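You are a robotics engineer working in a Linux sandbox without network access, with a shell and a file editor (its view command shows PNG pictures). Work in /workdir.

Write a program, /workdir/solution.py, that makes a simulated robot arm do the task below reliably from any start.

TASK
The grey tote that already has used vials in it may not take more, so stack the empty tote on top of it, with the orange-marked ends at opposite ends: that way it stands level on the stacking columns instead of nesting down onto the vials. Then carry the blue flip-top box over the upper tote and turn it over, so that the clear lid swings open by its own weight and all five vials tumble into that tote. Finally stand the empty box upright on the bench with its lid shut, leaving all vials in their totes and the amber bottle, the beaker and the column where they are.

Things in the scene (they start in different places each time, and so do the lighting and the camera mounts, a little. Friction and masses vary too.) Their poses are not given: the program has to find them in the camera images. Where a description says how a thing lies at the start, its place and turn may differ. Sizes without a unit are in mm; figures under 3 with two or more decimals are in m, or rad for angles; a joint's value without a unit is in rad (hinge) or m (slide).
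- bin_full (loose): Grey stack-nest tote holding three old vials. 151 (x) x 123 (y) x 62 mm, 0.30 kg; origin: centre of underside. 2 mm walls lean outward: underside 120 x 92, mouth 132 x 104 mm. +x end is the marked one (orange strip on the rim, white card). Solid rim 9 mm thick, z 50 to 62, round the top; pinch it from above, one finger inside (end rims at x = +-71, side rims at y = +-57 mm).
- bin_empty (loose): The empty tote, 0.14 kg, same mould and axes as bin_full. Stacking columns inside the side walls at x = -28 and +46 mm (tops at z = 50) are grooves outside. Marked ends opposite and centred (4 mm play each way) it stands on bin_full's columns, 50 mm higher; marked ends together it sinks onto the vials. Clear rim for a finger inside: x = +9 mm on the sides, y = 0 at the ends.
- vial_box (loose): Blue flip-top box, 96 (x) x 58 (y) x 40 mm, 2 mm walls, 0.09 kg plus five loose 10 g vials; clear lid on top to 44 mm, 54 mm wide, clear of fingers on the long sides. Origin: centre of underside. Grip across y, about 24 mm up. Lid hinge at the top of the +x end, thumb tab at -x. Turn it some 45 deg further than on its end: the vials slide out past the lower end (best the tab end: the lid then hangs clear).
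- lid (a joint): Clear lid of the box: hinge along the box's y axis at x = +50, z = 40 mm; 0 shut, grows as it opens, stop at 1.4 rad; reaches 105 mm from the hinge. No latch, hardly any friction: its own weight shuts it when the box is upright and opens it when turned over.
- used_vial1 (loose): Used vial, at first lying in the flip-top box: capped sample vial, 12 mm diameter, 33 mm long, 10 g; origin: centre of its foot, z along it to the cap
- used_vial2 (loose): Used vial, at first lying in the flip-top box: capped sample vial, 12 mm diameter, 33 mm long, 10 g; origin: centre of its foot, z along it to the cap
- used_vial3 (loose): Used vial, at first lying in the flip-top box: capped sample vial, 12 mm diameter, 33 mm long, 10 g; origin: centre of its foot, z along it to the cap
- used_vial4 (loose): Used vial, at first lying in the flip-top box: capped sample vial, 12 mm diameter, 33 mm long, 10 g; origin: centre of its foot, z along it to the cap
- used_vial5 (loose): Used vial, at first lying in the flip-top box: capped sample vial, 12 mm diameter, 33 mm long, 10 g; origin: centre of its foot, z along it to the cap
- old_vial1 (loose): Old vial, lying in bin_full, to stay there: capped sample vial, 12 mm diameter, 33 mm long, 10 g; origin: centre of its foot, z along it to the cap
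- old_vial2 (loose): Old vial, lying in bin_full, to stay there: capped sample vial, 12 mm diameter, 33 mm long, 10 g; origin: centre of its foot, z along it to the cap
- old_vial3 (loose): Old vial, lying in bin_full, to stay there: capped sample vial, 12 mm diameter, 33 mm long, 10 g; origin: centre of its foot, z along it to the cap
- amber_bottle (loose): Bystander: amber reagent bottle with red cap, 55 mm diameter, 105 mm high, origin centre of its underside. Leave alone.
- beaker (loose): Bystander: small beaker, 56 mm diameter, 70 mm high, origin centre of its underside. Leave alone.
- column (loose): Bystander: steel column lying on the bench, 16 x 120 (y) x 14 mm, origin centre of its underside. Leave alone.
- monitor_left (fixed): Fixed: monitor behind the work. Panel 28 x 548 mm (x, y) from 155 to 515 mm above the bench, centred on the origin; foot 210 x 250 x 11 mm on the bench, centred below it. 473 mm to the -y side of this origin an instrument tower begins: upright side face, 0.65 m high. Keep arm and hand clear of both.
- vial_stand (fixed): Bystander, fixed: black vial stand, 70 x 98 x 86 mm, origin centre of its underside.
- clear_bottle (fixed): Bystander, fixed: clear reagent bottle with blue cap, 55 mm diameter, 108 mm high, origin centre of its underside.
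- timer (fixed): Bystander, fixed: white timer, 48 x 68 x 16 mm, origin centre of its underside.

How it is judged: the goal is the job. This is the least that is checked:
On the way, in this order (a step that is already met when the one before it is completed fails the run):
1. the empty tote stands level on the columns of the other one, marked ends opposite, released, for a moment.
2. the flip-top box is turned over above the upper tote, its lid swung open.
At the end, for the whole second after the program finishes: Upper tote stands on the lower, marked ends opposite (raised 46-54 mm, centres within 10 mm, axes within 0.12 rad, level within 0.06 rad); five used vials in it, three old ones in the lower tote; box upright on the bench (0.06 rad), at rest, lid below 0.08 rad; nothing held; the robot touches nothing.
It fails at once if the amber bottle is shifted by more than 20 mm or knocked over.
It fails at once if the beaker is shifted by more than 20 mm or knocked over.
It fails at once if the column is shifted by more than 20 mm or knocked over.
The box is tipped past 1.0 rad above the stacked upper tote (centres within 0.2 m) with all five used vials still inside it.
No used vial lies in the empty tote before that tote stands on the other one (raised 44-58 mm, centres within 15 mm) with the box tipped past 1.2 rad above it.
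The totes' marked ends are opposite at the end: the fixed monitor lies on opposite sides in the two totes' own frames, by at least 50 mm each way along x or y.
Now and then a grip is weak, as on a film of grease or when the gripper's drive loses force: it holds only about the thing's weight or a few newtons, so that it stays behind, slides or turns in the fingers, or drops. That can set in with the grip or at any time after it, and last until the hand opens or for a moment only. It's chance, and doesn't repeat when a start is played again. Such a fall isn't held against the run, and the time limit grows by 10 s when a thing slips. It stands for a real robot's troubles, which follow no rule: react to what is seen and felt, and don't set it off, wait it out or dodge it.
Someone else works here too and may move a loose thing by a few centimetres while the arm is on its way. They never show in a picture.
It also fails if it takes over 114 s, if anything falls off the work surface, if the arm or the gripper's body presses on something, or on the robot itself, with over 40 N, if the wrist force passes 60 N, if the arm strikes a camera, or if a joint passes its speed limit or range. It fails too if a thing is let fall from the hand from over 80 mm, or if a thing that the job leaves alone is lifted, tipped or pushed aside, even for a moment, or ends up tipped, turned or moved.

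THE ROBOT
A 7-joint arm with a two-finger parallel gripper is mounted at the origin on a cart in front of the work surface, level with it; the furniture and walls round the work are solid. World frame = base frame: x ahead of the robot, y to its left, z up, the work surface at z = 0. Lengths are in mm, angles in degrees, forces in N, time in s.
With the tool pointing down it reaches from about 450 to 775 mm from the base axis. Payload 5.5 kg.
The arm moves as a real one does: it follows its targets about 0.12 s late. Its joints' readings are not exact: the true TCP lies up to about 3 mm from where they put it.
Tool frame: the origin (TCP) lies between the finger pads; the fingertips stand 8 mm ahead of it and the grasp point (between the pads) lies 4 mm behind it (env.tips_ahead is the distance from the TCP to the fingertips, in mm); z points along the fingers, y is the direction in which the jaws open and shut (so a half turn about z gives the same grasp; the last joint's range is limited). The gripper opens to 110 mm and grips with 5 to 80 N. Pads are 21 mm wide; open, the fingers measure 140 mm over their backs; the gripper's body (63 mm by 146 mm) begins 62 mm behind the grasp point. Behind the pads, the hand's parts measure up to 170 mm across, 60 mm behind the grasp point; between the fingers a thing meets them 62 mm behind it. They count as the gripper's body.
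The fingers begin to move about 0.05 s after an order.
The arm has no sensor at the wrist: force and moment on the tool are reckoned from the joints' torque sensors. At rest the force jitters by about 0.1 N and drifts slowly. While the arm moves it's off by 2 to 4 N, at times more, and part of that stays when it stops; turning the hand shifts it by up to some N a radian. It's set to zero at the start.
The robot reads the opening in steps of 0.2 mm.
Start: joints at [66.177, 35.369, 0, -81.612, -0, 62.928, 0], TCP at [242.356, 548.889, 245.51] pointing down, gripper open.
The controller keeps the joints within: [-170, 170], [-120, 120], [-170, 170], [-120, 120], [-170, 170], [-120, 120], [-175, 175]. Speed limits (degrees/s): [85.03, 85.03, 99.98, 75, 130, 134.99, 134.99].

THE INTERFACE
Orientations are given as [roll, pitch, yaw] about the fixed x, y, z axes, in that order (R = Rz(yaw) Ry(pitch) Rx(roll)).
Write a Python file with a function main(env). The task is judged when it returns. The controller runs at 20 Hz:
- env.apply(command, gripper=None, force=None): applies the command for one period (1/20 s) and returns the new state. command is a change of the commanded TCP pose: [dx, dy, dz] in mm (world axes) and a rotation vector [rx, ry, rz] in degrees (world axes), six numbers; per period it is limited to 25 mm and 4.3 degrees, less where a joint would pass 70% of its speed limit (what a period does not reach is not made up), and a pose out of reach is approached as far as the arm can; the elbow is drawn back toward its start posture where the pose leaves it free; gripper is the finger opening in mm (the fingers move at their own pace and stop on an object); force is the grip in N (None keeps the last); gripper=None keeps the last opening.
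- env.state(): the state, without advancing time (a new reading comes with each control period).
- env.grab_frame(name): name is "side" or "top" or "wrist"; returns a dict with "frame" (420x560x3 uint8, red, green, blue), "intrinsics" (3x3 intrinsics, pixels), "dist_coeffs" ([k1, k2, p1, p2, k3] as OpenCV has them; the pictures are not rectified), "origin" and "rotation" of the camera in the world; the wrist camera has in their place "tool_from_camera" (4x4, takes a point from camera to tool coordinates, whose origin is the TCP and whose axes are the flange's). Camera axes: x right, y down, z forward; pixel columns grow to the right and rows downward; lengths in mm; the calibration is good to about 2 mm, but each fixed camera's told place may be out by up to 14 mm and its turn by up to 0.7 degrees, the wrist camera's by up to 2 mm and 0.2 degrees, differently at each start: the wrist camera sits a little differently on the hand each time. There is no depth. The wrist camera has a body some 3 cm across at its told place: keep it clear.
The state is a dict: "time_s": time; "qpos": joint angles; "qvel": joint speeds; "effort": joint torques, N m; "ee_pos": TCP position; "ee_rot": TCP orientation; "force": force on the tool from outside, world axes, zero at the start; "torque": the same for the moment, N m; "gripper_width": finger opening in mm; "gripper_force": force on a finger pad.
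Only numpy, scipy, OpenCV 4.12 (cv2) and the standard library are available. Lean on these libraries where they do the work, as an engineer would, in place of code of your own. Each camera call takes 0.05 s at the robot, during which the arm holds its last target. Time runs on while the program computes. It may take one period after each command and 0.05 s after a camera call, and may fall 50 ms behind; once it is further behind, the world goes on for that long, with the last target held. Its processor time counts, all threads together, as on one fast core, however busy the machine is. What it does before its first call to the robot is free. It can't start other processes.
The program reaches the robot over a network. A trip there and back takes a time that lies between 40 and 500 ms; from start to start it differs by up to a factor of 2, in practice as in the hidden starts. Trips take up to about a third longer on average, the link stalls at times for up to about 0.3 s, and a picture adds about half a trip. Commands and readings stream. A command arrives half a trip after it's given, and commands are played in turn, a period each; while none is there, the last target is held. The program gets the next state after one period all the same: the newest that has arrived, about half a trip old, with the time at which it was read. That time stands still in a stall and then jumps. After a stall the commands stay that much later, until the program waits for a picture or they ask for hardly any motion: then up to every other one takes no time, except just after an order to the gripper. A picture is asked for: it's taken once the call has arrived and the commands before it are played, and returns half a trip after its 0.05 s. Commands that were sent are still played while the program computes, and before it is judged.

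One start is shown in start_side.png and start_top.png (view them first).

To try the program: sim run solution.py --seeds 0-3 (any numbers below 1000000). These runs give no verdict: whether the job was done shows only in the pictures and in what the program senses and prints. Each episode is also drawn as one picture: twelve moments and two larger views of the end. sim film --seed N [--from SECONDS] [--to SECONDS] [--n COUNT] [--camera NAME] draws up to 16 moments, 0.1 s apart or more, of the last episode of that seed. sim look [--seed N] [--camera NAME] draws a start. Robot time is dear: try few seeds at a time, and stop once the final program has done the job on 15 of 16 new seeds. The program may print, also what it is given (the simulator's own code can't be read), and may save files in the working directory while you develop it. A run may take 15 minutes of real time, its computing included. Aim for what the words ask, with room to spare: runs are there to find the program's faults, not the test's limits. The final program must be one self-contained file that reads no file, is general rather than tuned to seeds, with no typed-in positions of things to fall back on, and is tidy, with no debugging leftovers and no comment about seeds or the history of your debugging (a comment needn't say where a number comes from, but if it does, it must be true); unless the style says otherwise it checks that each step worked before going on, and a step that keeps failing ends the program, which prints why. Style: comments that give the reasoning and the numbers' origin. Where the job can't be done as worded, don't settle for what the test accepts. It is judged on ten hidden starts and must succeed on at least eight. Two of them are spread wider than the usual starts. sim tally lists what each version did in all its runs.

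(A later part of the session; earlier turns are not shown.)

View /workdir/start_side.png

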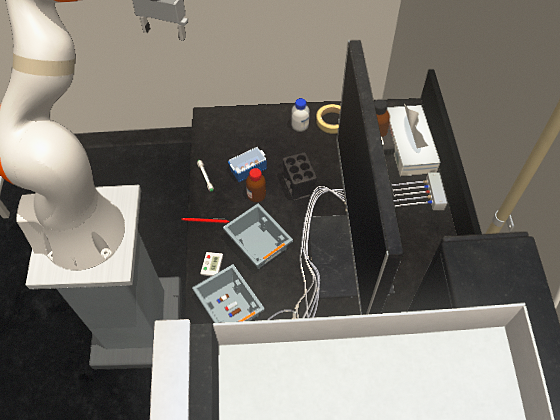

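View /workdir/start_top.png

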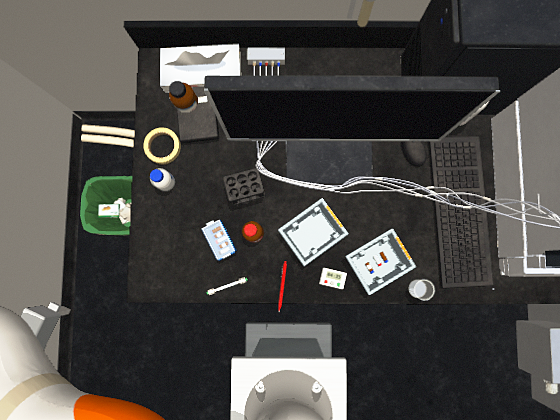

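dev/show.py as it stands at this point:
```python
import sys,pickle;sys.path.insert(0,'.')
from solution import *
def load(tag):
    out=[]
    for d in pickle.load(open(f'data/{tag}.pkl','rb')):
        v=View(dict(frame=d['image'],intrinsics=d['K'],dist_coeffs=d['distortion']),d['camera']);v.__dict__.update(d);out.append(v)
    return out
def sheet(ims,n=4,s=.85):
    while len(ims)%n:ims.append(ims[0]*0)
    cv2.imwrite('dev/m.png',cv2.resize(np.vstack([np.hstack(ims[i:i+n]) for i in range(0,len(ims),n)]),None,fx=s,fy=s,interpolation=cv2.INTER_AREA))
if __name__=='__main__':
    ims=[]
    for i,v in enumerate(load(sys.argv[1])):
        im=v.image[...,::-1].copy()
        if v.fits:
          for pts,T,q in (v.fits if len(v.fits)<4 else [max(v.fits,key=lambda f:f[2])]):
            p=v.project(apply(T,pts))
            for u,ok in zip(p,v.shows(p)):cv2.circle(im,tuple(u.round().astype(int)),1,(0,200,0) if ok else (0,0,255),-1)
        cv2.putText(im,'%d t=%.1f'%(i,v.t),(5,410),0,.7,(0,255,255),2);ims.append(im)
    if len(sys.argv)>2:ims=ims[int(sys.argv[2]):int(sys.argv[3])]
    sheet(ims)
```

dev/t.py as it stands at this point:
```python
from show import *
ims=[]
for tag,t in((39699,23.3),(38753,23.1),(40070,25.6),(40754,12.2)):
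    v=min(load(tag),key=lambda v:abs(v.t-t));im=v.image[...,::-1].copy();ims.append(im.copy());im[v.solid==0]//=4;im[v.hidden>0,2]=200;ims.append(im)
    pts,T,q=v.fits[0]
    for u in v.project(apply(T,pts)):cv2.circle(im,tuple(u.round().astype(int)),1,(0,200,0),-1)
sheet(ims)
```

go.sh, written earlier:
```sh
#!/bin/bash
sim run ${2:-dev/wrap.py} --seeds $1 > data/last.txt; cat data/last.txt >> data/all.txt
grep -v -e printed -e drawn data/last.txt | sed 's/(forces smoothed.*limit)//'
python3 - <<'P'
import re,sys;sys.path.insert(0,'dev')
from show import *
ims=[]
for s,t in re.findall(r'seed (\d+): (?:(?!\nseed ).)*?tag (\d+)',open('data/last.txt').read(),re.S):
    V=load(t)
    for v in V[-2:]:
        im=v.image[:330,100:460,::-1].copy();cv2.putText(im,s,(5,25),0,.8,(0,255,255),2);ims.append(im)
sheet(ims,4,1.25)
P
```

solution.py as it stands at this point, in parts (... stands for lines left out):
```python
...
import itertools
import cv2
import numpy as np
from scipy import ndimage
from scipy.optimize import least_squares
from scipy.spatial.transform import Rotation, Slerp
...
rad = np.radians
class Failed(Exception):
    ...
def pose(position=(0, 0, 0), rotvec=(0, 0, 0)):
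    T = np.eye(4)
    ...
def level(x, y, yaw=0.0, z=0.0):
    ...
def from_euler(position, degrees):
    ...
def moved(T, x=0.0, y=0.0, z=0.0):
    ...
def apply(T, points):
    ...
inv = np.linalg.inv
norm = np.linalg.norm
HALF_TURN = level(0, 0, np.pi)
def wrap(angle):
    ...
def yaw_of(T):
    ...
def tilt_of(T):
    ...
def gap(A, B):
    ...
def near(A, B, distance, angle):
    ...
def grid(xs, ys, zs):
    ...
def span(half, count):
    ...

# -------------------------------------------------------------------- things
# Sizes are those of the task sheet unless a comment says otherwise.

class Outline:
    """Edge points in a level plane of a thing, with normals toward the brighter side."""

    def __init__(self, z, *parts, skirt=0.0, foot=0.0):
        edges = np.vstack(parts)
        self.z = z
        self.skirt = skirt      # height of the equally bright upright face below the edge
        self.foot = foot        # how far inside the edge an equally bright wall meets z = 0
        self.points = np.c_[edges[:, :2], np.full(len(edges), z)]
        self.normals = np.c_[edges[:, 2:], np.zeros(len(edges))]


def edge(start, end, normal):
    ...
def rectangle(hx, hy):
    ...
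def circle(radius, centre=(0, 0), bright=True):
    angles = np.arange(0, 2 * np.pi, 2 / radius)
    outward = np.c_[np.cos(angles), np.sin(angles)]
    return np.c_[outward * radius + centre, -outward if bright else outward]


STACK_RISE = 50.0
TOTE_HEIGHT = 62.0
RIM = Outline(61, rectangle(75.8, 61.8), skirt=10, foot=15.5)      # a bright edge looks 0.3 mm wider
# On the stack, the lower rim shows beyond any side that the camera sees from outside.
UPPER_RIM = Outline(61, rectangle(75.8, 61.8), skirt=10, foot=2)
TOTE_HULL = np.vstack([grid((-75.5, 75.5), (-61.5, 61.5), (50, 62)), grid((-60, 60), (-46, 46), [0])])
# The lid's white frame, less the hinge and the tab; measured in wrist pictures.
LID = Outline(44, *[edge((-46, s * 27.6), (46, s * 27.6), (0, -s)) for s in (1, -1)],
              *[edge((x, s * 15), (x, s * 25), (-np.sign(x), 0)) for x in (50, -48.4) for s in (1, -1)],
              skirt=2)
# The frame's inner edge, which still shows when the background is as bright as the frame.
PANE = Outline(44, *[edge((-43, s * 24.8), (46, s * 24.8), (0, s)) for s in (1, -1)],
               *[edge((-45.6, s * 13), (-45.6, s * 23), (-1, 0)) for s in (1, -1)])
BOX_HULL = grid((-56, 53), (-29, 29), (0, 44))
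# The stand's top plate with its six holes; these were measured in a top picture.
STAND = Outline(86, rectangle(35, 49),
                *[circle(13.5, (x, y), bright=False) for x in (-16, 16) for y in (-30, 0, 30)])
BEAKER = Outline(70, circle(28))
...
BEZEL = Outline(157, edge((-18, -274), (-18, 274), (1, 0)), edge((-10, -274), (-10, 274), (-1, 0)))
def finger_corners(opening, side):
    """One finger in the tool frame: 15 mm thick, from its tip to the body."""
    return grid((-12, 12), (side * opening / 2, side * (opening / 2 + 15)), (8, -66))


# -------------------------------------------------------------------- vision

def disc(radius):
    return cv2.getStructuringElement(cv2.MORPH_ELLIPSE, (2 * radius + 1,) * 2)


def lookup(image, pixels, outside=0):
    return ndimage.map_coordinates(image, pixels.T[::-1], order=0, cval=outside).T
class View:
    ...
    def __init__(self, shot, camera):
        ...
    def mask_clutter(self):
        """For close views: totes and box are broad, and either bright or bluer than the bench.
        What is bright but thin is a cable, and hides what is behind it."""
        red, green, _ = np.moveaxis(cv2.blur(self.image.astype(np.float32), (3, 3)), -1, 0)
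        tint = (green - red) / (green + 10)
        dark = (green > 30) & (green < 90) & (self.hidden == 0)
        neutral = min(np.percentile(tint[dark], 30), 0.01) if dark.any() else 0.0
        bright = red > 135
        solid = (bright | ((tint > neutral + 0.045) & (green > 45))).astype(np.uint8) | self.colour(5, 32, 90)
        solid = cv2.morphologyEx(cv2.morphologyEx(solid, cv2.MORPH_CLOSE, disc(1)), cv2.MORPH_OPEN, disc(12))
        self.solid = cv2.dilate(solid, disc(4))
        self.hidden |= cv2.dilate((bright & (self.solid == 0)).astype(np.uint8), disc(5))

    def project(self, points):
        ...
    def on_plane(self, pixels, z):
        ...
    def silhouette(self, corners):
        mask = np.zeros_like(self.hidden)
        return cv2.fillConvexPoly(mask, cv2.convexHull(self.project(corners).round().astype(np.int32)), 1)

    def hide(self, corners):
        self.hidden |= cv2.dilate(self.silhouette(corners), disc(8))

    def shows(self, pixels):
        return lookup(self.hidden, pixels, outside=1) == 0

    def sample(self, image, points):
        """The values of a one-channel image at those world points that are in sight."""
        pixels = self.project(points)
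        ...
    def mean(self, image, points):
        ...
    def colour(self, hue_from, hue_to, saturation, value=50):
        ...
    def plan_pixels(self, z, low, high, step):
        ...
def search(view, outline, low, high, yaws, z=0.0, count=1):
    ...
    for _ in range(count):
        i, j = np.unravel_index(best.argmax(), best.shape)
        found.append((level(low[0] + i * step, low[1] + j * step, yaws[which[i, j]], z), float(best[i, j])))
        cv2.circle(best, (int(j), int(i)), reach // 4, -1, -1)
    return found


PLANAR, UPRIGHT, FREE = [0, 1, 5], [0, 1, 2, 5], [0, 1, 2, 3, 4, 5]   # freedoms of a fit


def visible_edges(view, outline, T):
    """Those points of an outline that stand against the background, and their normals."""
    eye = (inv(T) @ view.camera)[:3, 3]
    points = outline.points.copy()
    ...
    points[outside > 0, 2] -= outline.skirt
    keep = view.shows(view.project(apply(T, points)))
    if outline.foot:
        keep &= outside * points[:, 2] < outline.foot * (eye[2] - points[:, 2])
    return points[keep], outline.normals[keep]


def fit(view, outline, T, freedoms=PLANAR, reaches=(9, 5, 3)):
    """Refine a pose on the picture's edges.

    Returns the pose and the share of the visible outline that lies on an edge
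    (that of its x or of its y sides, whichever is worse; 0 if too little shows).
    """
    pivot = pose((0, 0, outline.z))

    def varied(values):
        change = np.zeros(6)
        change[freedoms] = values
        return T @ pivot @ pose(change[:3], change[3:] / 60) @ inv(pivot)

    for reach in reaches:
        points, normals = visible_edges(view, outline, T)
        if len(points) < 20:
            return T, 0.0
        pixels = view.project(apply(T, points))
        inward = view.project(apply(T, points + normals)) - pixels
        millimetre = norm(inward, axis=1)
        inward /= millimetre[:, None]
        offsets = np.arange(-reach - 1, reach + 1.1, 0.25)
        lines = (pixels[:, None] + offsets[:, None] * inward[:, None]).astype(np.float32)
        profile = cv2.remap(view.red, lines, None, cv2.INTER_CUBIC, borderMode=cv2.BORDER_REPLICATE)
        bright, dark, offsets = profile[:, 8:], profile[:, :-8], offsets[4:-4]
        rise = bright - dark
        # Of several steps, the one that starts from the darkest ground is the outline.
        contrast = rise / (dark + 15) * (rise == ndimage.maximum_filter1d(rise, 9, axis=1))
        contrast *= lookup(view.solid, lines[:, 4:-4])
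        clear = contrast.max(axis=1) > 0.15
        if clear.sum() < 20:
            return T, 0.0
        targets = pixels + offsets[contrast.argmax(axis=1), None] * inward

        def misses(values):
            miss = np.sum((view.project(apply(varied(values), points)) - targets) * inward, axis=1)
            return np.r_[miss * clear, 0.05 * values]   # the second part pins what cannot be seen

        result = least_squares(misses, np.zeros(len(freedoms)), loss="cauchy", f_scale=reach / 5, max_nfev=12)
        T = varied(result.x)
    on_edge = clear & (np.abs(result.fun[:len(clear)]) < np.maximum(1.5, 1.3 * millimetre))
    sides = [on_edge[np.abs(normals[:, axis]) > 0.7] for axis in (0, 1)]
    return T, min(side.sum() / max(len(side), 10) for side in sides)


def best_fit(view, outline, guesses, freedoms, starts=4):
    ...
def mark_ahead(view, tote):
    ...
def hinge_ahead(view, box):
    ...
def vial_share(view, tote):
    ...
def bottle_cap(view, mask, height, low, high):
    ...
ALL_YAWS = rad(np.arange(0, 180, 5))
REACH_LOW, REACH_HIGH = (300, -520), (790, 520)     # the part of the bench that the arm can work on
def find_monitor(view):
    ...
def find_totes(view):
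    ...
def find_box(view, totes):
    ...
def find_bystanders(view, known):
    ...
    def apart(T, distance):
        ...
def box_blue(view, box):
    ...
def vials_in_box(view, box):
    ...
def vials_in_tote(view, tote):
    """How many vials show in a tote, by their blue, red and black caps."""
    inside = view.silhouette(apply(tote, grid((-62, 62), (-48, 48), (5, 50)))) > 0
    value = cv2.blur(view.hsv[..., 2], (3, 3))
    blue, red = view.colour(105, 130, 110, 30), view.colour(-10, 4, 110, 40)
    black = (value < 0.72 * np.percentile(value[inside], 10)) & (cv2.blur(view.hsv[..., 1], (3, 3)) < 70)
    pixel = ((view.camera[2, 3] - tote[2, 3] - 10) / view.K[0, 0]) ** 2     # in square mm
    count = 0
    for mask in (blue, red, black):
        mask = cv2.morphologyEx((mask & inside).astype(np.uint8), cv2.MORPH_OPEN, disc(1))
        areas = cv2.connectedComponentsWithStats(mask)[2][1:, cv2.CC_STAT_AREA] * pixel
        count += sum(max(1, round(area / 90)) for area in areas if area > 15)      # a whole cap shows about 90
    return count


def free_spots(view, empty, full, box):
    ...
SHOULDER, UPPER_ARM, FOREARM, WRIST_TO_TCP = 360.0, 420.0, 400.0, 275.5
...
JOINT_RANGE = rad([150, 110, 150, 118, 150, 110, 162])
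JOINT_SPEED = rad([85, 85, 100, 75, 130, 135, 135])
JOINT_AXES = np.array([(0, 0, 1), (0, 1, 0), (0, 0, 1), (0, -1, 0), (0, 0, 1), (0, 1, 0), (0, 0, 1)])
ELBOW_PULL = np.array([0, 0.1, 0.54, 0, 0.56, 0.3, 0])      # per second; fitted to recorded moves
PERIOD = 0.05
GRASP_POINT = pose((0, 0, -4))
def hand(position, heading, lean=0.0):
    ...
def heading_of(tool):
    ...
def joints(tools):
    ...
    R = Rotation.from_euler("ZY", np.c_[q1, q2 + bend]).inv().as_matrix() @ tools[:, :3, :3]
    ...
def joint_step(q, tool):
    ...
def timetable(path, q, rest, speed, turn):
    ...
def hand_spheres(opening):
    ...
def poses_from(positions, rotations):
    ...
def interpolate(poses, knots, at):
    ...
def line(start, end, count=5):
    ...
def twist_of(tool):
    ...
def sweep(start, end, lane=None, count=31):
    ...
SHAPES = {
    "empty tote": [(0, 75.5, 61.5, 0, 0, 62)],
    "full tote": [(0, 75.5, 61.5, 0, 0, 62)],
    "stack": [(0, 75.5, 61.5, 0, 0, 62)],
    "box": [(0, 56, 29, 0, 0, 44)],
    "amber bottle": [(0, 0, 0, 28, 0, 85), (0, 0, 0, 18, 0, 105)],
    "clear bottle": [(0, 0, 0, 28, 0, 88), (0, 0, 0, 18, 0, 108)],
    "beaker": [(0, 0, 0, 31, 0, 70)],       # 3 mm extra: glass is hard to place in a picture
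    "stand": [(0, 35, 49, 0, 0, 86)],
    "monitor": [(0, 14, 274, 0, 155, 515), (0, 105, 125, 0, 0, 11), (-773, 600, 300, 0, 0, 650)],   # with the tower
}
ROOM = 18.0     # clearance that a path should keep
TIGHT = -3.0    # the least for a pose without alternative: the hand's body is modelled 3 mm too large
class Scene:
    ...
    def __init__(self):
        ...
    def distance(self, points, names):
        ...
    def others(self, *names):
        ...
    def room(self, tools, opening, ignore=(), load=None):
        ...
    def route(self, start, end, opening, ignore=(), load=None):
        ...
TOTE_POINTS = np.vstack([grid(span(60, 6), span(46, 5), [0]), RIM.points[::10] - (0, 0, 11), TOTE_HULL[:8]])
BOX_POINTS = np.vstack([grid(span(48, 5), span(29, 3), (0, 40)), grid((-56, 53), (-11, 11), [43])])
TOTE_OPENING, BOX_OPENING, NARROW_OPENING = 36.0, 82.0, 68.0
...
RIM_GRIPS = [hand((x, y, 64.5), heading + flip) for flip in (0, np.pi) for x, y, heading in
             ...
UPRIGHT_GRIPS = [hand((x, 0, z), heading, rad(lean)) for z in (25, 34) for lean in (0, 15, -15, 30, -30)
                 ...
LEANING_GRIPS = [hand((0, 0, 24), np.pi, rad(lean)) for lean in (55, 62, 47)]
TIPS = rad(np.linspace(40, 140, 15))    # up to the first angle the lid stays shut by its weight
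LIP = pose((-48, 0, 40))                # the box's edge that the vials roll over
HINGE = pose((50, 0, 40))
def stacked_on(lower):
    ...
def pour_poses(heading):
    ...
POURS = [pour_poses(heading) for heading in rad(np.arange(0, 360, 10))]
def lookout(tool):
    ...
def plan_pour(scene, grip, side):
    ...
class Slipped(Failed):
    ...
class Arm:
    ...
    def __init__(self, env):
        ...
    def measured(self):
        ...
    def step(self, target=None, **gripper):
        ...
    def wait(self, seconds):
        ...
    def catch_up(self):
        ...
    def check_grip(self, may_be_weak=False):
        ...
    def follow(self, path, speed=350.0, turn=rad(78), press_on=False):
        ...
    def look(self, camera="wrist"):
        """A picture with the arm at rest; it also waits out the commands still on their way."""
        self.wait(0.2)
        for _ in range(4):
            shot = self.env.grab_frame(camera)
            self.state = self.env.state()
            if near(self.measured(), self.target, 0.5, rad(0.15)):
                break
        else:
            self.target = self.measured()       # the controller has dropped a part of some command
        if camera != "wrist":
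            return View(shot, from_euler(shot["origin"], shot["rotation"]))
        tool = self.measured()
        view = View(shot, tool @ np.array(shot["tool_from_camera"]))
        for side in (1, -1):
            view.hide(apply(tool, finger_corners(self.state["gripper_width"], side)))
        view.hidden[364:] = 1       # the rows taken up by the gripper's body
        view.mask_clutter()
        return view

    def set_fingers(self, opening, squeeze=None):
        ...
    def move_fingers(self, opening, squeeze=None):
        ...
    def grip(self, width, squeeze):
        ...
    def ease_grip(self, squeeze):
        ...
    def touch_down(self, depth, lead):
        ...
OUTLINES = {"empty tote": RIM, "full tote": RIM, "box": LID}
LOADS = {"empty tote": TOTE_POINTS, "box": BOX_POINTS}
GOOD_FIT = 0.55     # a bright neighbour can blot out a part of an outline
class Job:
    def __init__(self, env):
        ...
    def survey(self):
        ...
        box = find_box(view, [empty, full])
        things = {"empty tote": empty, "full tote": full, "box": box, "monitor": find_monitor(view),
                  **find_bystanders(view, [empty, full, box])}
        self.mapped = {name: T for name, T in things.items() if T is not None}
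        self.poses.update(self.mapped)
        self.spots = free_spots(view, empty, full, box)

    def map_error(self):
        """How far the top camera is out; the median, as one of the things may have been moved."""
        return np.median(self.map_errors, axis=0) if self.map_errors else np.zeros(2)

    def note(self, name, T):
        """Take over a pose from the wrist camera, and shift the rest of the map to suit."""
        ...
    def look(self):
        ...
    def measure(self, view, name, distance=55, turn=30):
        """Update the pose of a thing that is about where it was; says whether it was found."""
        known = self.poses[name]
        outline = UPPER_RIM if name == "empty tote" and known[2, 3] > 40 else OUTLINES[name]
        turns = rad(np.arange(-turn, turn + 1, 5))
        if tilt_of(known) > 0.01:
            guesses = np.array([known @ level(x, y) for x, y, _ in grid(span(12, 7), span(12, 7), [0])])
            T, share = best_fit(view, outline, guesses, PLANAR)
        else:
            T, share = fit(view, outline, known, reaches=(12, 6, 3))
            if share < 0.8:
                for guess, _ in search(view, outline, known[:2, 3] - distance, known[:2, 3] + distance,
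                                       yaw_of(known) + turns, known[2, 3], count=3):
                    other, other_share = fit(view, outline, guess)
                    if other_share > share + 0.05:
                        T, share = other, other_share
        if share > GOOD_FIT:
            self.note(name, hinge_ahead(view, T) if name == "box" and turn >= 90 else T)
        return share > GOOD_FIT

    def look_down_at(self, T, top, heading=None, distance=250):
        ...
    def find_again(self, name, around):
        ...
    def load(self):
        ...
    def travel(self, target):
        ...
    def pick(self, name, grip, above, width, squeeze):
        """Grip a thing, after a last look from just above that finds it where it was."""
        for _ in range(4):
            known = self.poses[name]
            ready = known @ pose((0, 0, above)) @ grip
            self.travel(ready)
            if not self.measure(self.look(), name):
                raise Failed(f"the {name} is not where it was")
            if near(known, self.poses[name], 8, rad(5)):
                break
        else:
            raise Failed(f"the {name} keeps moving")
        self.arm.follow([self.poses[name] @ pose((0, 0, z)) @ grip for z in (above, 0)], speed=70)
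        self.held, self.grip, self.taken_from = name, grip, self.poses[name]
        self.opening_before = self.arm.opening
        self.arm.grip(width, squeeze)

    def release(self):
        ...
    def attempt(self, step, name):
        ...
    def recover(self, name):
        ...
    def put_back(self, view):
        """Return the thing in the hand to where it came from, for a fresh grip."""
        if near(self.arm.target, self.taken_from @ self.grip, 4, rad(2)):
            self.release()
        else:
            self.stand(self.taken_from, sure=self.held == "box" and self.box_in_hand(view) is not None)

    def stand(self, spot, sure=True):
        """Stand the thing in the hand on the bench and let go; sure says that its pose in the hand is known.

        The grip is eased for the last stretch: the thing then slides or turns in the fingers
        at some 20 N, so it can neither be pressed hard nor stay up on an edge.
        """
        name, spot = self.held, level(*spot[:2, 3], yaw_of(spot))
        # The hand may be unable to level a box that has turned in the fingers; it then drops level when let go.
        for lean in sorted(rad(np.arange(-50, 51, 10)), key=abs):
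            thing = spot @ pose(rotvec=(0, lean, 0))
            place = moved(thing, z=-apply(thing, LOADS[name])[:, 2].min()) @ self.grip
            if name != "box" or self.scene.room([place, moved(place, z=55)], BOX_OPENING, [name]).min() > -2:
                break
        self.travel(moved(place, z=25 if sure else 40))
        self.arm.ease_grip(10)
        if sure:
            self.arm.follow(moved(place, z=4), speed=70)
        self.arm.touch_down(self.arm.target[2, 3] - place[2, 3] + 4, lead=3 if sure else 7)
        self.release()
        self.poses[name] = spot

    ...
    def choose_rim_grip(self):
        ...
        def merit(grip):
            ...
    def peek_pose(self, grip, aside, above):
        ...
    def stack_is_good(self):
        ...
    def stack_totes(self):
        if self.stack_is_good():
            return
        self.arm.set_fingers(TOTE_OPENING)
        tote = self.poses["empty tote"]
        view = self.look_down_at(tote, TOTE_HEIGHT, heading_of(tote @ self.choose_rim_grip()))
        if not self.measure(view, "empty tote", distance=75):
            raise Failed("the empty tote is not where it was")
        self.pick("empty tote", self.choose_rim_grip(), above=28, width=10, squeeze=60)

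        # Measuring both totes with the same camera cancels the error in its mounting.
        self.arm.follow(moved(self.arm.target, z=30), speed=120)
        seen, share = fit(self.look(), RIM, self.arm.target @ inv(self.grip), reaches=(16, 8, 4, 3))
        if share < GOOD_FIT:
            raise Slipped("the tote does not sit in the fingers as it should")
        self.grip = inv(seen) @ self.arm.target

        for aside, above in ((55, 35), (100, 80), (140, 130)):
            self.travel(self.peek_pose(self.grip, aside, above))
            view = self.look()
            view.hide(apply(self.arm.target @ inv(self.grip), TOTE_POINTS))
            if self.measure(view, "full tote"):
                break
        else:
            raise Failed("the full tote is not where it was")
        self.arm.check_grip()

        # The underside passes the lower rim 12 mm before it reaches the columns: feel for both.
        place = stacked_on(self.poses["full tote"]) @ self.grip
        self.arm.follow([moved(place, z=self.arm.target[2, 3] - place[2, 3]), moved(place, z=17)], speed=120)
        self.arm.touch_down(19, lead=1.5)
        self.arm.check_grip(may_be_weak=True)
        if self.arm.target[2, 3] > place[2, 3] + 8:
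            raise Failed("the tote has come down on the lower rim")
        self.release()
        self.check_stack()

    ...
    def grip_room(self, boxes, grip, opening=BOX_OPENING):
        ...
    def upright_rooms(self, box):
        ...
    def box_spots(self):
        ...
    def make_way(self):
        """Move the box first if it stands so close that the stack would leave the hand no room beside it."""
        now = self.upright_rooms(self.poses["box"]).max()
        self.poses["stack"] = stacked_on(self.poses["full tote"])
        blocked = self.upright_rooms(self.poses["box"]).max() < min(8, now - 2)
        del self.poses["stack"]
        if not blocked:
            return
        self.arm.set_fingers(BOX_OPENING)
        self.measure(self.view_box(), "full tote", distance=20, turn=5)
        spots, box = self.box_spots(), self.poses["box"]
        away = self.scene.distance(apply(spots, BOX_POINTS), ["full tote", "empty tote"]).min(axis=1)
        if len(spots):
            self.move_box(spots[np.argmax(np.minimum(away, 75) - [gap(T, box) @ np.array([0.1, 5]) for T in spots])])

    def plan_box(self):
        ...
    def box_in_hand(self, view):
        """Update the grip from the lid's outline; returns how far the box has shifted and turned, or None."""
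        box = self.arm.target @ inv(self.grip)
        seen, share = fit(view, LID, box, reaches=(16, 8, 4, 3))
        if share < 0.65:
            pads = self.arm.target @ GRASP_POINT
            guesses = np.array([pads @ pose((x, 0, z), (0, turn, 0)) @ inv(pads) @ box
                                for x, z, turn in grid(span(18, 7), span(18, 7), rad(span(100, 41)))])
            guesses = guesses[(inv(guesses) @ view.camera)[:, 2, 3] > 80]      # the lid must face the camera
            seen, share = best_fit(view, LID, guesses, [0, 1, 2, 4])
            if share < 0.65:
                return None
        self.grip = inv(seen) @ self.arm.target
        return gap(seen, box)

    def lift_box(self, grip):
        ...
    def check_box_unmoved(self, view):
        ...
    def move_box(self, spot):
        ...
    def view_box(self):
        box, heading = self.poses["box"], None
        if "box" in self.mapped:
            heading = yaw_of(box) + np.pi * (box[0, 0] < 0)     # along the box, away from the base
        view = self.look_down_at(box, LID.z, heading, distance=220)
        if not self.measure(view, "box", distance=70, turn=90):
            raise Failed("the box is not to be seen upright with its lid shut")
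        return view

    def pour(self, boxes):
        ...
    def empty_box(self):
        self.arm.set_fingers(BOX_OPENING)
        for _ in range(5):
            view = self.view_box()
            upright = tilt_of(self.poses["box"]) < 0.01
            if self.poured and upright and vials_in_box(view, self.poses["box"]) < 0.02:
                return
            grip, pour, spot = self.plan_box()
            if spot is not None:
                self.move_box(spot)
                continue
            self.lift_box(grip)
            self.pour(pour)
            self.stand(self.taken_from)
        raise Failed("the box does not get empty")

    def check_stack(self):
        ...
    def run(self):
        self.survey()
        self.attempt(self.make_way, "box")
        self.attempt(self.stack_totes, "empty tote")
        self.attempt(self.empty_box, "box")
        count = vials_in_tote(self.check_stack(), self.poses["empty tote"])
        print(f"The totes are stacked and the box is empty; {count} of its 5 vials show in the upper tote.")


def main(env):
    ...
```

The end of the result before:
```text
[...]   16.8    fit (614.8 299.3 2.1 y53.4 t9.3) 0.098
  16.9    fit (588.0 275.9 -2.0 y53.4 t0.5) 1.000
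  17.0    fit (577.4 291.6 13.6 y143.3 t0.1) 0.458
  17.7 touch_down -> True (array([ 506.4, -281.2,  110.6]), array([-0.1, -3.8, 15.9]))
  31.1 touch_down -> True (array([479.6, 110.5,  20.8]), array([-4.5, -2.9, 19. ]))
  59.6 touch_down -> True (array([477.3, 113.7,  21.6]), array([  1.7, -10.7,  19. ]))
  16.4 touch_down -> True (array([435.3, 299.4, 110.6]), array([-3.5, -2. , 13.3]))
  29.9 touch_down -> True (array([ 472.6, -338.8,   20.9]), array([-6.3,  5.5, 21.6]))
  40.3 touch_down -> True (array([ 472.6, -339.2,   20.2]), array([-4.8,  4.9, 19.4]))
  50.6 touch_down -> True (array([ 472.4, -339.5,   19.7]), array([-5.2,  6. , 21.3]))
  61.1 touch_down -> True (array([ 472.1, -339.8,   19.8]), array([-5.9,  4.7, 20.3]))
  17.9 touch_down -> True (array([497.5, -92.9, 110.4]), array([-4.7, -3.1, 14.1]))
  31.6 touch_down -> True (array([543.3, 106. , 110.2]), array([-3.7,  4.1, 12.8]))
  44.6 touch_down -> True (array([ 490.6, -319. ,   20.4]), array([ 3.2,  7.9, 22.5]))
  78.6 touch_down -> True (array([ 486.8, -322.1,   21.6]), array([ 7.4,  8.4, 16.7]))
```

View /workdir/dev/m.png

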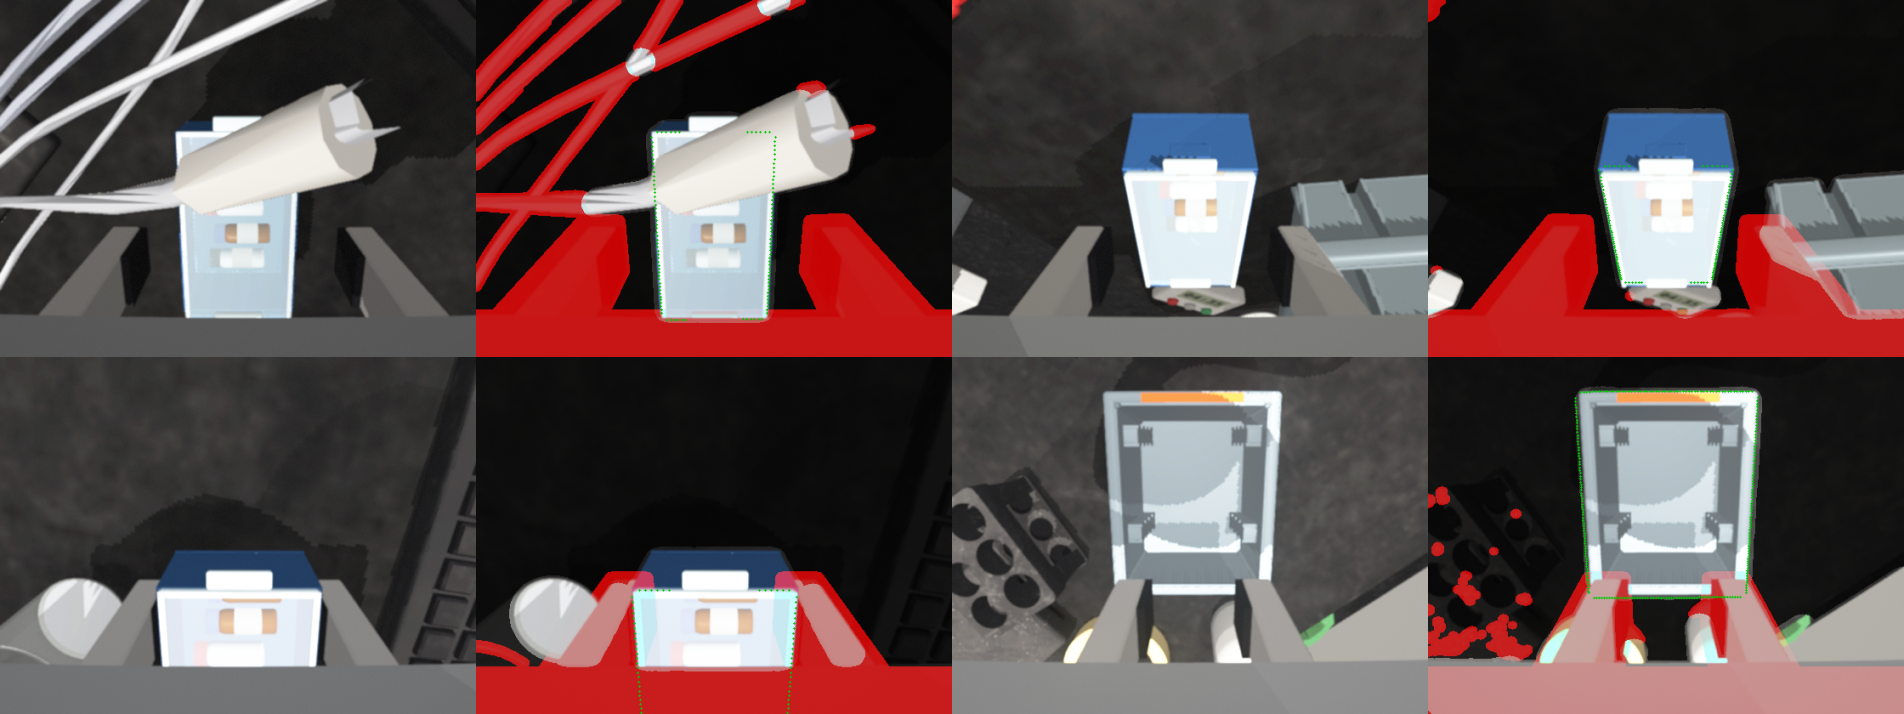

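```bash
cd /workdir; python3 - <<'E'
exec(open('dev/ed.py').read())
R("PLANAR, UPRIGHT, FREE = [0, 1, 5], [0, 1, 2, 5], [0, 1, 2, 3, 4, 5]   # freedoms of a fit","# What a fit may change, out of x, y, z and the turns about them in the thing's own frame.\nPLANAR, IN_JAWS, FREE = [0, 1, 5], [0, 1, 2, 4], [0, 1, 2, 3, 4, 5]")
R("guesses, [0, 1, 2, 4])","guesses, IN_JAWS)")
R("def fit(view, outline, T, freedoms","def fit(view, outline, start, freedoms")
B("    def varied(values):","        points, normals = visible_edges",'''    def varied(values):
        """The last value is up to 6 mm of play in height, for the errors of arm and camera mount."""
        change = np.zeros(6)
        change[freedoms] = values[:-1]
        change[2] += 6 * np.tanh(values[-1] / 24)
        return start @ pivot @ pose(change[:3], change[3:] / 60) @ inv(pivot)

    best = np.zeros(len(freedoms) + 1)
    for reach in reaches:
        T = varied(best)
''')
R("misses, np.zeros(len(freedoms)), loss","misses, best, x_scale=5.0, loss")
R("        T = varied(result.x)\n","        best = result.x\n")
R("    return T, min(side.sum()","    T = varied(best if 2 in freedoms else np.r_[best[:-1], 0])\n    return T, min(side.sum()")
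R("(green < 90)","(green < 120)")
R("bright = red > 135","bright = red > np.clip(1.8 * np.percentile(red[self.hidden == 0], 35), 135, 190)")
R('''    def shows(self''','''    def reveal(self, corners):
        self.hidden[:BODY_ROW] &= 1 - cv2.dilate(self.silhouette(corners), disc(12))[:BODY_ROW]

    def shows(self''')
R("view.hidden[364:] = 1       # the rows taken up by the gripper's body","view.hidden[BODY_ROW:] = 1")
R("def disc(radius):","BODY_ROW = 356      # the gripper's body can fill the wrist picture from this row down\n\n\ndef disc(radius):")
R('''        seen, share = fit(view, LID, box, reaches=(16''','''        view.reveal(apply(box, LID.points))     # the fingers are beside the lid, not in front of it
        seen, share = fit(view, LID, box, reaches=(16''')
R('''        if share < 0.65:
            pads''','''        if share < GOOD_FIT:
            pads''')
R('''            if share < 0.8:
''','''            if name not in self.mapped and near(T, known, 4, rad(2)):
                share += 0.25       # to confirm a pose takes less of the outline than to find one
            if share < 0.8:
''')
B("        for _ in range(4):\n            known = self.poses[name]","        self.held, self.grip, self.taken_from",'''        for height in above + np.array([0, 0, 25, 55]):      # a cable may hang in front of the camera
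            known = self.poses[name]
            self.travel(known @ pose((0, 0, height)) @ grip)
            if self.measure(self.look(), name) and near(known, self.poses[name], 8, rad(5)):
                break
        else:
            raise Failed(f"the {name} is not where it was")
        self.arm.follow([self.poses[name] @ pose((0, 0, z)) @ grip for z in (height, 0)], speed=70)
''')
R('''rad(2)):
            self.release()
''','''rad(2)):
            name = self.held
            self.release()
            self.poses[name] = self.taken_from
''')
R("ease_grip(10)","ease_grip(7)");R("lead=3 if sure","lead=2.5 if sure")
W()
E
cat > dev/replay.py <<'E'
# re-fit every accepted wrist fit from the recordings with the current code
from show import *
import glob
n=0
for f in sorted(glob.glob('data/[0-9]*.pkl')):
    tag=f[5:-4]
    for i,v in enumerate(load(tag)):
        if i==0 or not v.fits or len(v.fits)>5:continue
        pts,T,q=v.fits[0]
        if len(v.fits)>1 and len(v.fits[1][0])!=len(pts):continue
        pts,T,q=max(v.fits,key=lambda f:f[2]);o=RIM if len(pts)>200 else LID
        U,r=fit(v,o,T@level(1.5,-1.5,.01),reaches=(12,6,3));n+=1
        if r<.7 or gap(T,U)[0]>1.2:print(tag,i,len(pts),round(q,2),round(r,2),round(gap(T,U)[0],1))
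print(n)
E
python3 dev/replay.py; dev/go.sh 2,25,54,134,20-23
```

View /workdir/dev/m.png

```text
38447 11 118 1.0 1.0 1.4
38753 7 118 0.0 0.58 3.0
38753 11 118 0.0 0.54 2.7
38753 15 118 0.0 0.58 2.9
38753 19 118 0.0 0.58 2.8
39557 11 118 1.0 1.0 1.5
39699 7 118 0.5 0.5 0.1
39699 11 118 0.5 0.5 0.0
39699 15 118 0.5 0.5 0.0
39699 19 118 0.5 0.5 0.0
40070 8 118 0.0 0.0 2.1
40070 9 118 0.0 0.0 2.1
40070 12 118 0.0 0.0 2.1
40070 13 118 0.0 0.0 2.1
40070 16 118 0.0 0.0 2.1
40070 17 118 0.0 0.0 2.1
40070 20 118 0.0 0.0 2.1
40070 21 118 0.0 0.0 2.1
40754 4 260 0.5 1.0 1.2
41383 4 260 0.68 0.68 0.0
185
seed 2: ran (75.03 s, 3.62 s of it while the program computed)
  peaks : {'wrist_N': 32.61, 'joint_speed': 0.56}; upsets: ['bin_empty was moved 19 mm at 4.4 s']
    25.2 s: the grip is down to 12.7 N
    33.6 s: the grip is down to 10.0 N
    The totes are stacked and the box is empty; 5 of its 5 vials show in the upper tote.
    tag 39699 ended at 73.6583
seed 25: ran (57.82 s, 2.95 s of it while the program computed)
  peaks : {'wrist_N': 18.1, 'joint_speed': 0.55}
    The totes are stacked and the box is empty; 5 of its 5 vials show in the upper tote.
    tag 38753 ended at 56.4167
seed 54: ran (55.36 s, 3.03 s of it while the program computed)
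  peaks : {'wrist_N': 29.34, 'joint_speed': 0.56}; upsets: ['bin_empty was moved 30 mm at 4.3 s']
    The totes are stacked and the box is empty; 5 of its 5 vials show in the upper tote.
    tag 40070 ended at 53.975
seed 134: ran (79.02 s, 3.32 s of it while the program computed)
  peaks : {'wrist_N': 25.77, 'joint_speed': 0.56}; upsets: ['bin_empty was moved 31 mm at 4.0 s']
    50.0 s: the grip is down to 8.5 N
    The totes are stacked and the box is empty; 4 of its 5 vials show in the upper tote.
    tag 40971 ended at 77.5917
seed 20: ran (52.66 s, 2.95 s of it while the program computed)
  peaks : {'wrist_N': 36.9, 'joint_speed': 0.56}; upsets: ['bin_empty was moved 26 mm at 5.0 s']
    The totes are stacked and the box is empty; 5 of its 5 vials show in the upper tote.
    tag 41471 ended at 51.3
seed 21: ran (67.16 s, 3.1 s of it while the program computed)
  peaks : {'wrist_N': 23.73, 'joint_speed': 0.55}
    28.6 s: the grip is down to 9.5 N
    The totes are stacked and the box is empty; 5 of its 5 vials show in the upper tote.
    tag 40681 ended at 65.7333
seed 22: ran (93.95 s, 3.83 s of it while the program computed)
  peaks : {'wrist_N': 23.75, 'joint_speed': 0.57}
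    32.6 s: the box has moved in the fingers
    49.9 s: the box has moved in the fingers
    67.7 s: the box has moved in the fingers
    85.1 s: the box has moved in the fingers
    Giving up: handling the box keeps failing.
    tag 40509 ended at 92.3917
seed 23: ran (55.09 s, 3.15 s of it while the program computed)
  peaks : {'wrist_N': 14.96, 'joint_speed': 0.55}; upsets: ['bin_empty was moved 27 mm at 3.3 s']
    The totes are stacked and the box is empty; 5 of its 5 vials show in the upper tote.
    tag 39021 ended at 53.725
8 run
```

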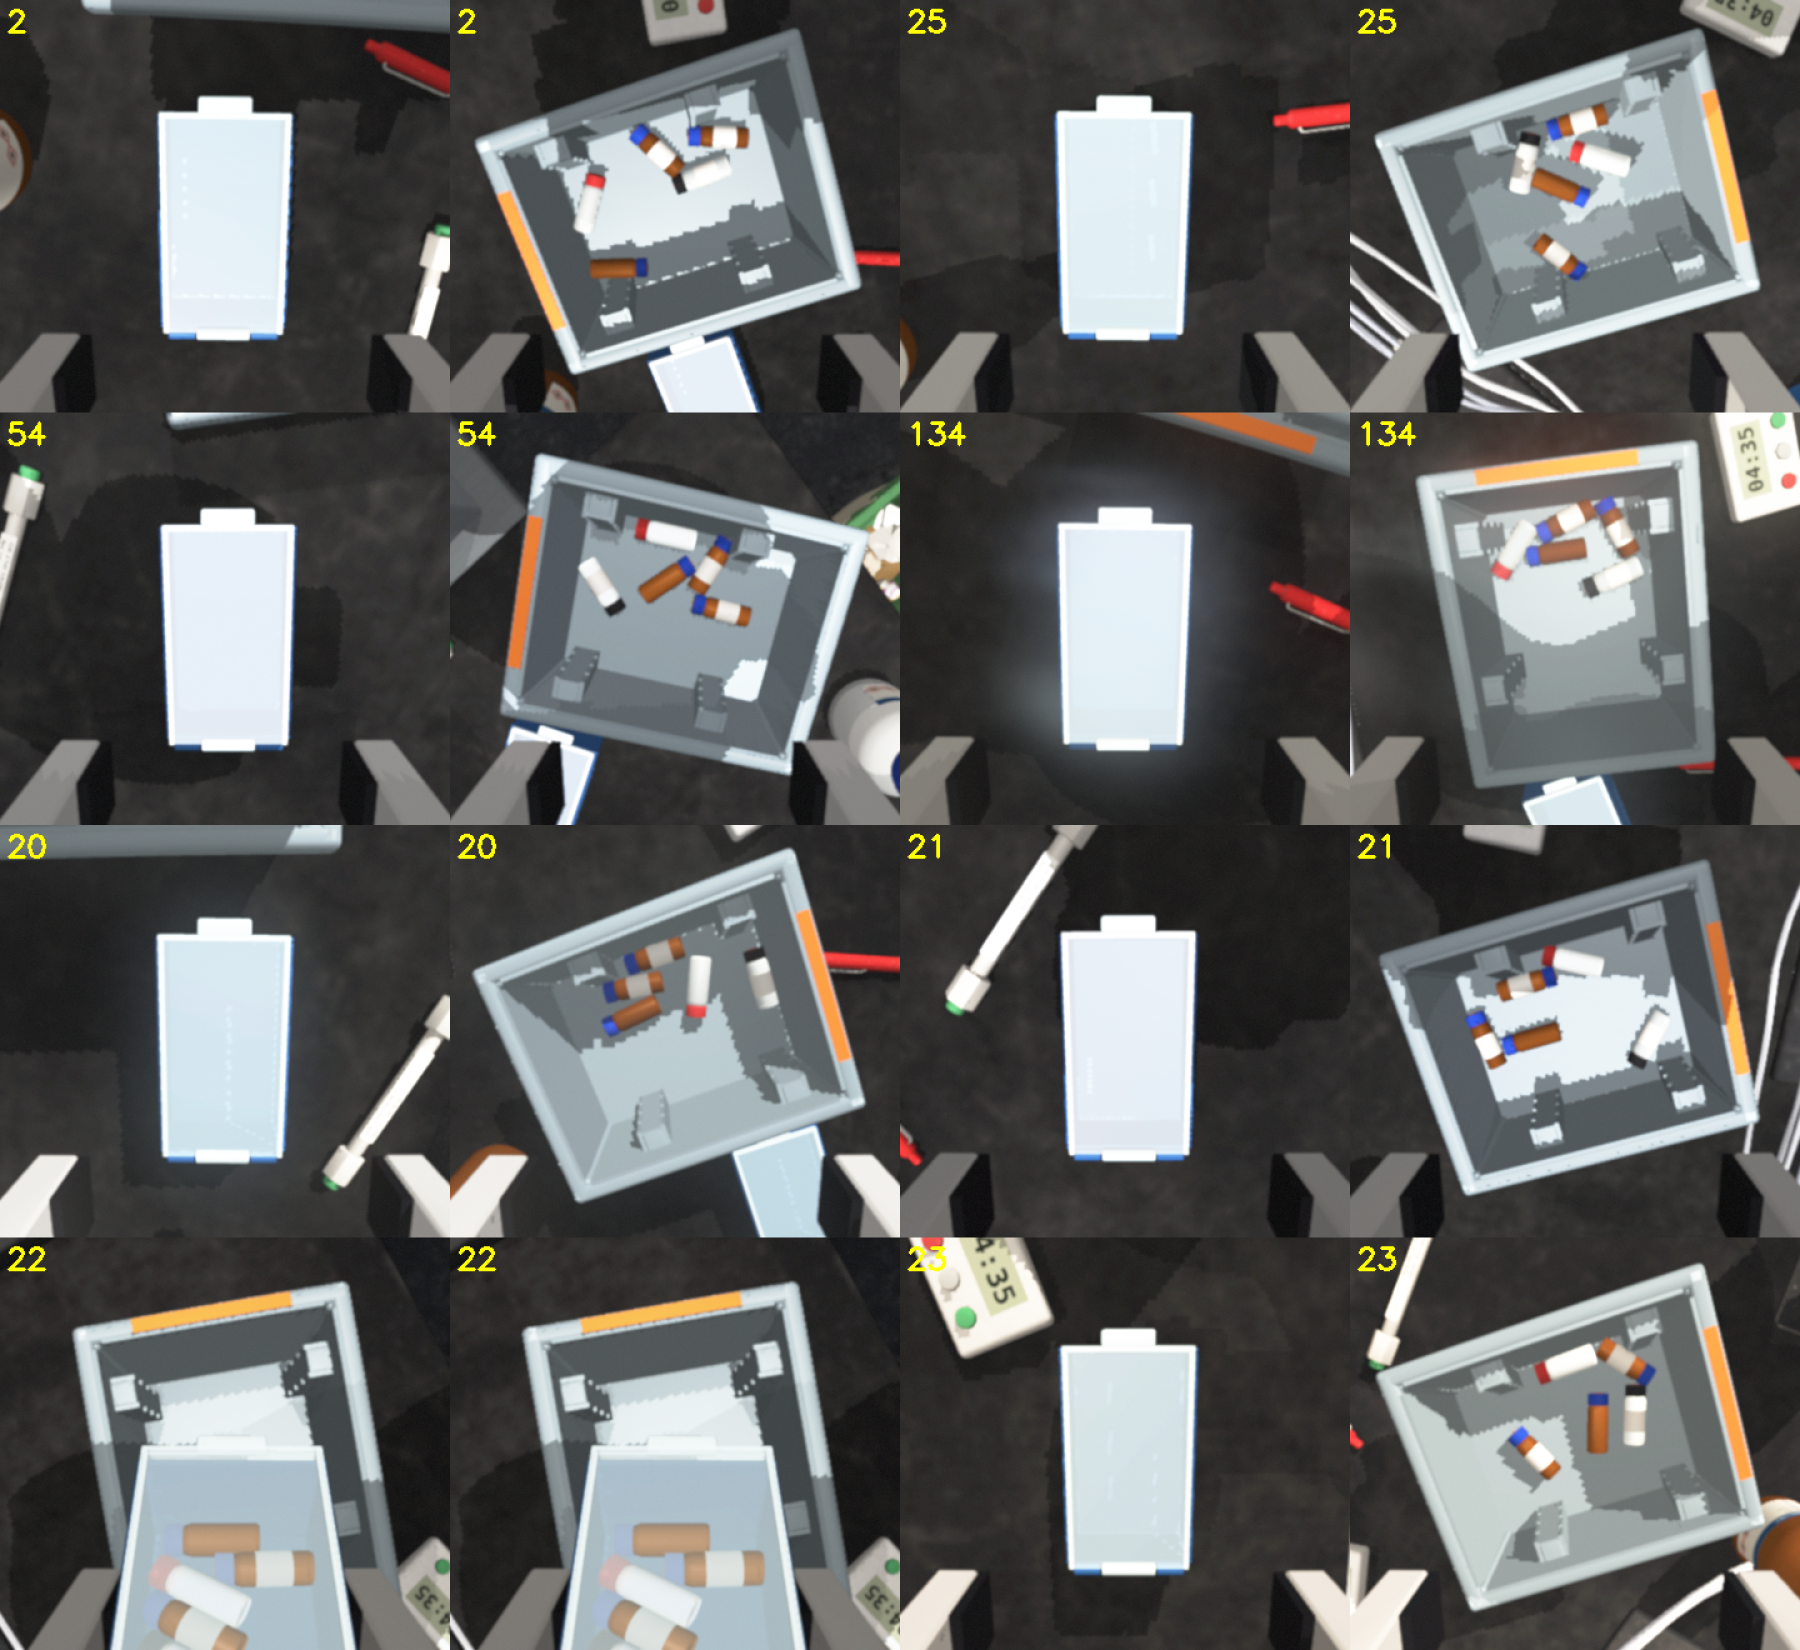

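```bash
cd /workdir; python3 - <<'E'
exec(open('dev/ed.py').read())
R("skirt=0.0, foot=0.0):","skirt=0.0, foot=0.0, contrast=0.15):")
R("        self.points = np.c_","        self.contrast = contrast    # least step in brightness across an edge, as a share\n        self.points = np.c_")
R("contrast.max(axis=1) > 0.15","contrast.max(axis=1) > outline.contrast")
R("*[edge((-45.6, s * 13), (-45.6, s * 23), (-1, 0)) for s in (1, -1)])","*[edge((-45.6, s * 13), (-45.6, s * 23), (-1, 0)) for s in (1, -1)], contrast=0.035)")
R('''    def map_error(self):''','''    def check_map(self):
        """Measure box and full tote with the wrist camera before anything is carried past the bystanders."""
        for name in sorted(("box", "full tote"), key=lambda name: -gap(self.poses[name], self.poses["empty tote"])[0]):
            view = self.look_down_at(self.poses[name], OUTLINES[name].z, distance=270)
            self.measure(view, name, turn=90 if name == "box" else 30)

    def map_error(self):''')
R("        self.survey()\n","        self.survey()\n        self.check_map()\n")
R('''        if "box" in self.mapped:
            heading =''','''        if gap(self.arm.target, box)[0] > 150:
            heading =''')
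R('''self.measure(self.view_box(), "full tote", distance=20, turn=5)''','self.view_box()')
R("lead=1.5)","lead=1.3)")
R("black = (value < 0.72 * np.percentile(value[inside], 10))","black = (value < 0.75 * np.percentile(value[inside], 15))")
W()
E
cat > dev/t.py <<'E'
from show import *
import glob
for f in sorted(glob.glob('data/[0-9]*.pkl')):
    tag=f[5:-4];V=load(tag)
    for i,v in enumerate(V):
        if len(v.fits)>1 and len(v.fits[1][0])==len(PANE.points):
            box=v.tool@inv(LEANING_GRIPS[0])
            for u in V[:i][::-1]:
                if u.fits and len(u.fits)==1 and len(u.fits[0][0])==len(LID.points):box=v.tool@inv(u.tool)@u.fits[0][1];break
            v.hidden[:]=0;v.hidden[BODY_ROW:]=1
            for s in(1,-1):v.hide(apply(v.tool,finger_corners(58,s)))
            v.mask_clutter()
            rot=lambda a:box@pose((0,0,24),(0,rad(a),0))@pose((0,0,-24))
            print(tag,i,[round(float(fit(v,o,box,reaches=(6,3))[1]),2) for o in(LID,PANE)],'| turned:',[round(float(max(fit(v,o,rot(a),reaches=(6,3))[1] for o in(LID,PANE))),2) for a in(-40,-15,15,40)],round(vials_in_box(v,box),3))
    v=V[-1]
    if v.fits and len(v.fits[0][0])>200 and v.fits[0][1][2,3]>40:print('    count',vials_in_tote(v,v.fits[0][1]),v.fits[0][1][2,3].round(1),np.degrees(tilt_of(v.fits[0][1])).round(1),round(v.fits[0][2],2))
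E
python3 dev/t.py
```

```text
38317 9 [1.0, 1.0] | turned: [0.0, 0.0, 0.33, 0.73] 0.324
38317 10 [1.0, 1.0] | turned: [0.0, 0.0, 1.0, 0.83] 0.0
    count 5 50.0 0.2 1.0
38447 12 [0.92, 0.92] | turned: [0.0, 0.0, 0.58, 0.67] 0.339
38447 13 [0.83, 0.83] | turned: [0.0, 0.0, 0.58, 0.75] 0.0
38447 14 [0.83, 0.83] | turned: [0.0, 0.0, 0.42, 0.75] 0.0
    count 5 48.7 0.2 0.82
38753 12 [1.0, 0.5] | turned: [0.0, 0.08, 0.25, 0.68] 0.329
38753 13 [1.0, 0.92] | turned: [0.0, 0.25, 0.42, 0.67] 0.0
    count 8 50.2 0.3 0.98
38872 12 [0.5, 1.0] | turned: [0.0, 0.0, 0.25, 0.75] 0.208
38872 13 [0.5, 1.0] | turned: [0.0, 0.0, 0.67, 0.58] 0.0
    count 5 50.8 0.3 0.92
39021 12 [1.0, 1.0] | turned: [0.0, 0.0, 0.91, 0.64] 0.353
39021 13 [1.0, 1.0] | turned: [0.0, 0.0, 1.0, 0.64] 0.0
    count 5 51.2 0.3 0.97
39557 12 [0.17, 0.92] | turned: [0.0, 0.0, 0.33, 0.67] 0.333
39557 13 [0.33, 0.83] | turned: [0.0, 0.0, 0.42, 0.83] 0.0
    count 5 49.7 0.3 0.99
39699 19 [0.87, 1.0] | turned: [0.0, 0.79, 0.42, 0.0] 0.323
39699 20 [0.97, 1.0] | turned: [0.0, 0.83, 0.42, 0.25] 0.0
    count 5 49.6 0.0 0.94
40070 12 [0.0, 1.0] | turned: [0.0, 0.0, 0.0, 0.42] 0.316
40070 13 [0.58, 0.75] | turned: [0.0, 0.0, 0.42, 0.56] 0.0
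    count 5 48.3 0.3 0.98
40302 17 [0.0, 0.0] | turned: [0.0, 0.0, 0.0, 0.0] 0.315
40302 18 [0.0, 0.0] | turned: [0.0, 0.0, 0.0, 0.0] 0.0
    count 5 49.9 0.5 0.99
40371 12 [0.83, 0.58] | turned: [0.0, 0.0, 0.17, 0.5] 0.34
40371 13 [0.75, 0.67] | turned: [0.0, 0.0, 0.08, 0.67] 0.0
    count 5 50.1 0.8 1.0
40509 9 [0.17, 0.33] | turned: [0.0, 0.76, 0.33, 0.61] 0.327
40509 14 [0.33, 0.42] | turned: [0.0, 0.73, 0.5, 0.58] 0.329
40509 19 [0.33, 0.75] | turned: [0.0, 0.73, 0.58, 0.67] 0.327
40509 24 [0.33, 0.42] | turned: [0.0, 0.58, 0.5, 0.58] 0.339
40681 15 [1.0, 1.0] | turned: [0.0, 0.0, 0.25, 0.57] 0.324
40681 16 [0.95, 0.75] | turned: [0.0, 0.0, 0.17, 0.6] 0.0
    count 5 50.1 0.5 0.97
40754 21 [0.08, 1.0] | turned: [0.0, 0.0, 0.17, 0.33] 0.321
40754 22 [0.17, 1.0] | turned: [0.0, 0.0, 0.17, 0.5] 0.0
40754 23 [0.17, 1.0] | turned: [0.0, 0.0, 0.17, 0.67] 0.0
    count 5 48.4 0.5 0.95
40971 18 [0.42, 1.0] | turned: [0.0, 0.0, 0.0, 0.67] 0.342
40971 19 [0.25, 1.0] | turned: [0.0, 0.0, 0.0, 0.75] 0.0
    count 4 48.5 0.3 0.86
41131 23 [0.75, 0.83] | turned: [0.0, 0.0, 0.08, 0.68] 0.34
41131 24 [1.0, 1.0] | turned: [0.0, 0.0, 0.17, 0.75] 0.0
    count 5 50.8 0.1 0.91
41383 12 [0.0, 1.0] | turned: [0.0, 0.0, 0.17, 0.63] 0.182
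41383 13 [0.0, 1.0] | turned: [0.0, 0.0, 0.08, 0.67] 0.0
41471 12 [1.0, 1.0] | turned: [0.0, 0.0, 0.33, 0.71] 0.32
41471 13 [1.0, 1.0] | turned: [0.0, 0.0, 0.67, 0.76] 0.0
    count 5 50.1 0.4 0.92
41681 12 [0.58, 1.0] | turned: [0.0, 0.0, 0.08, 0.67] 0.323
41681 13 [0.5, 0.58] | turned: [0.0, 0.0, 0.5, 0.74] 0.0
    count 5 49.8 0.4 1.0
```

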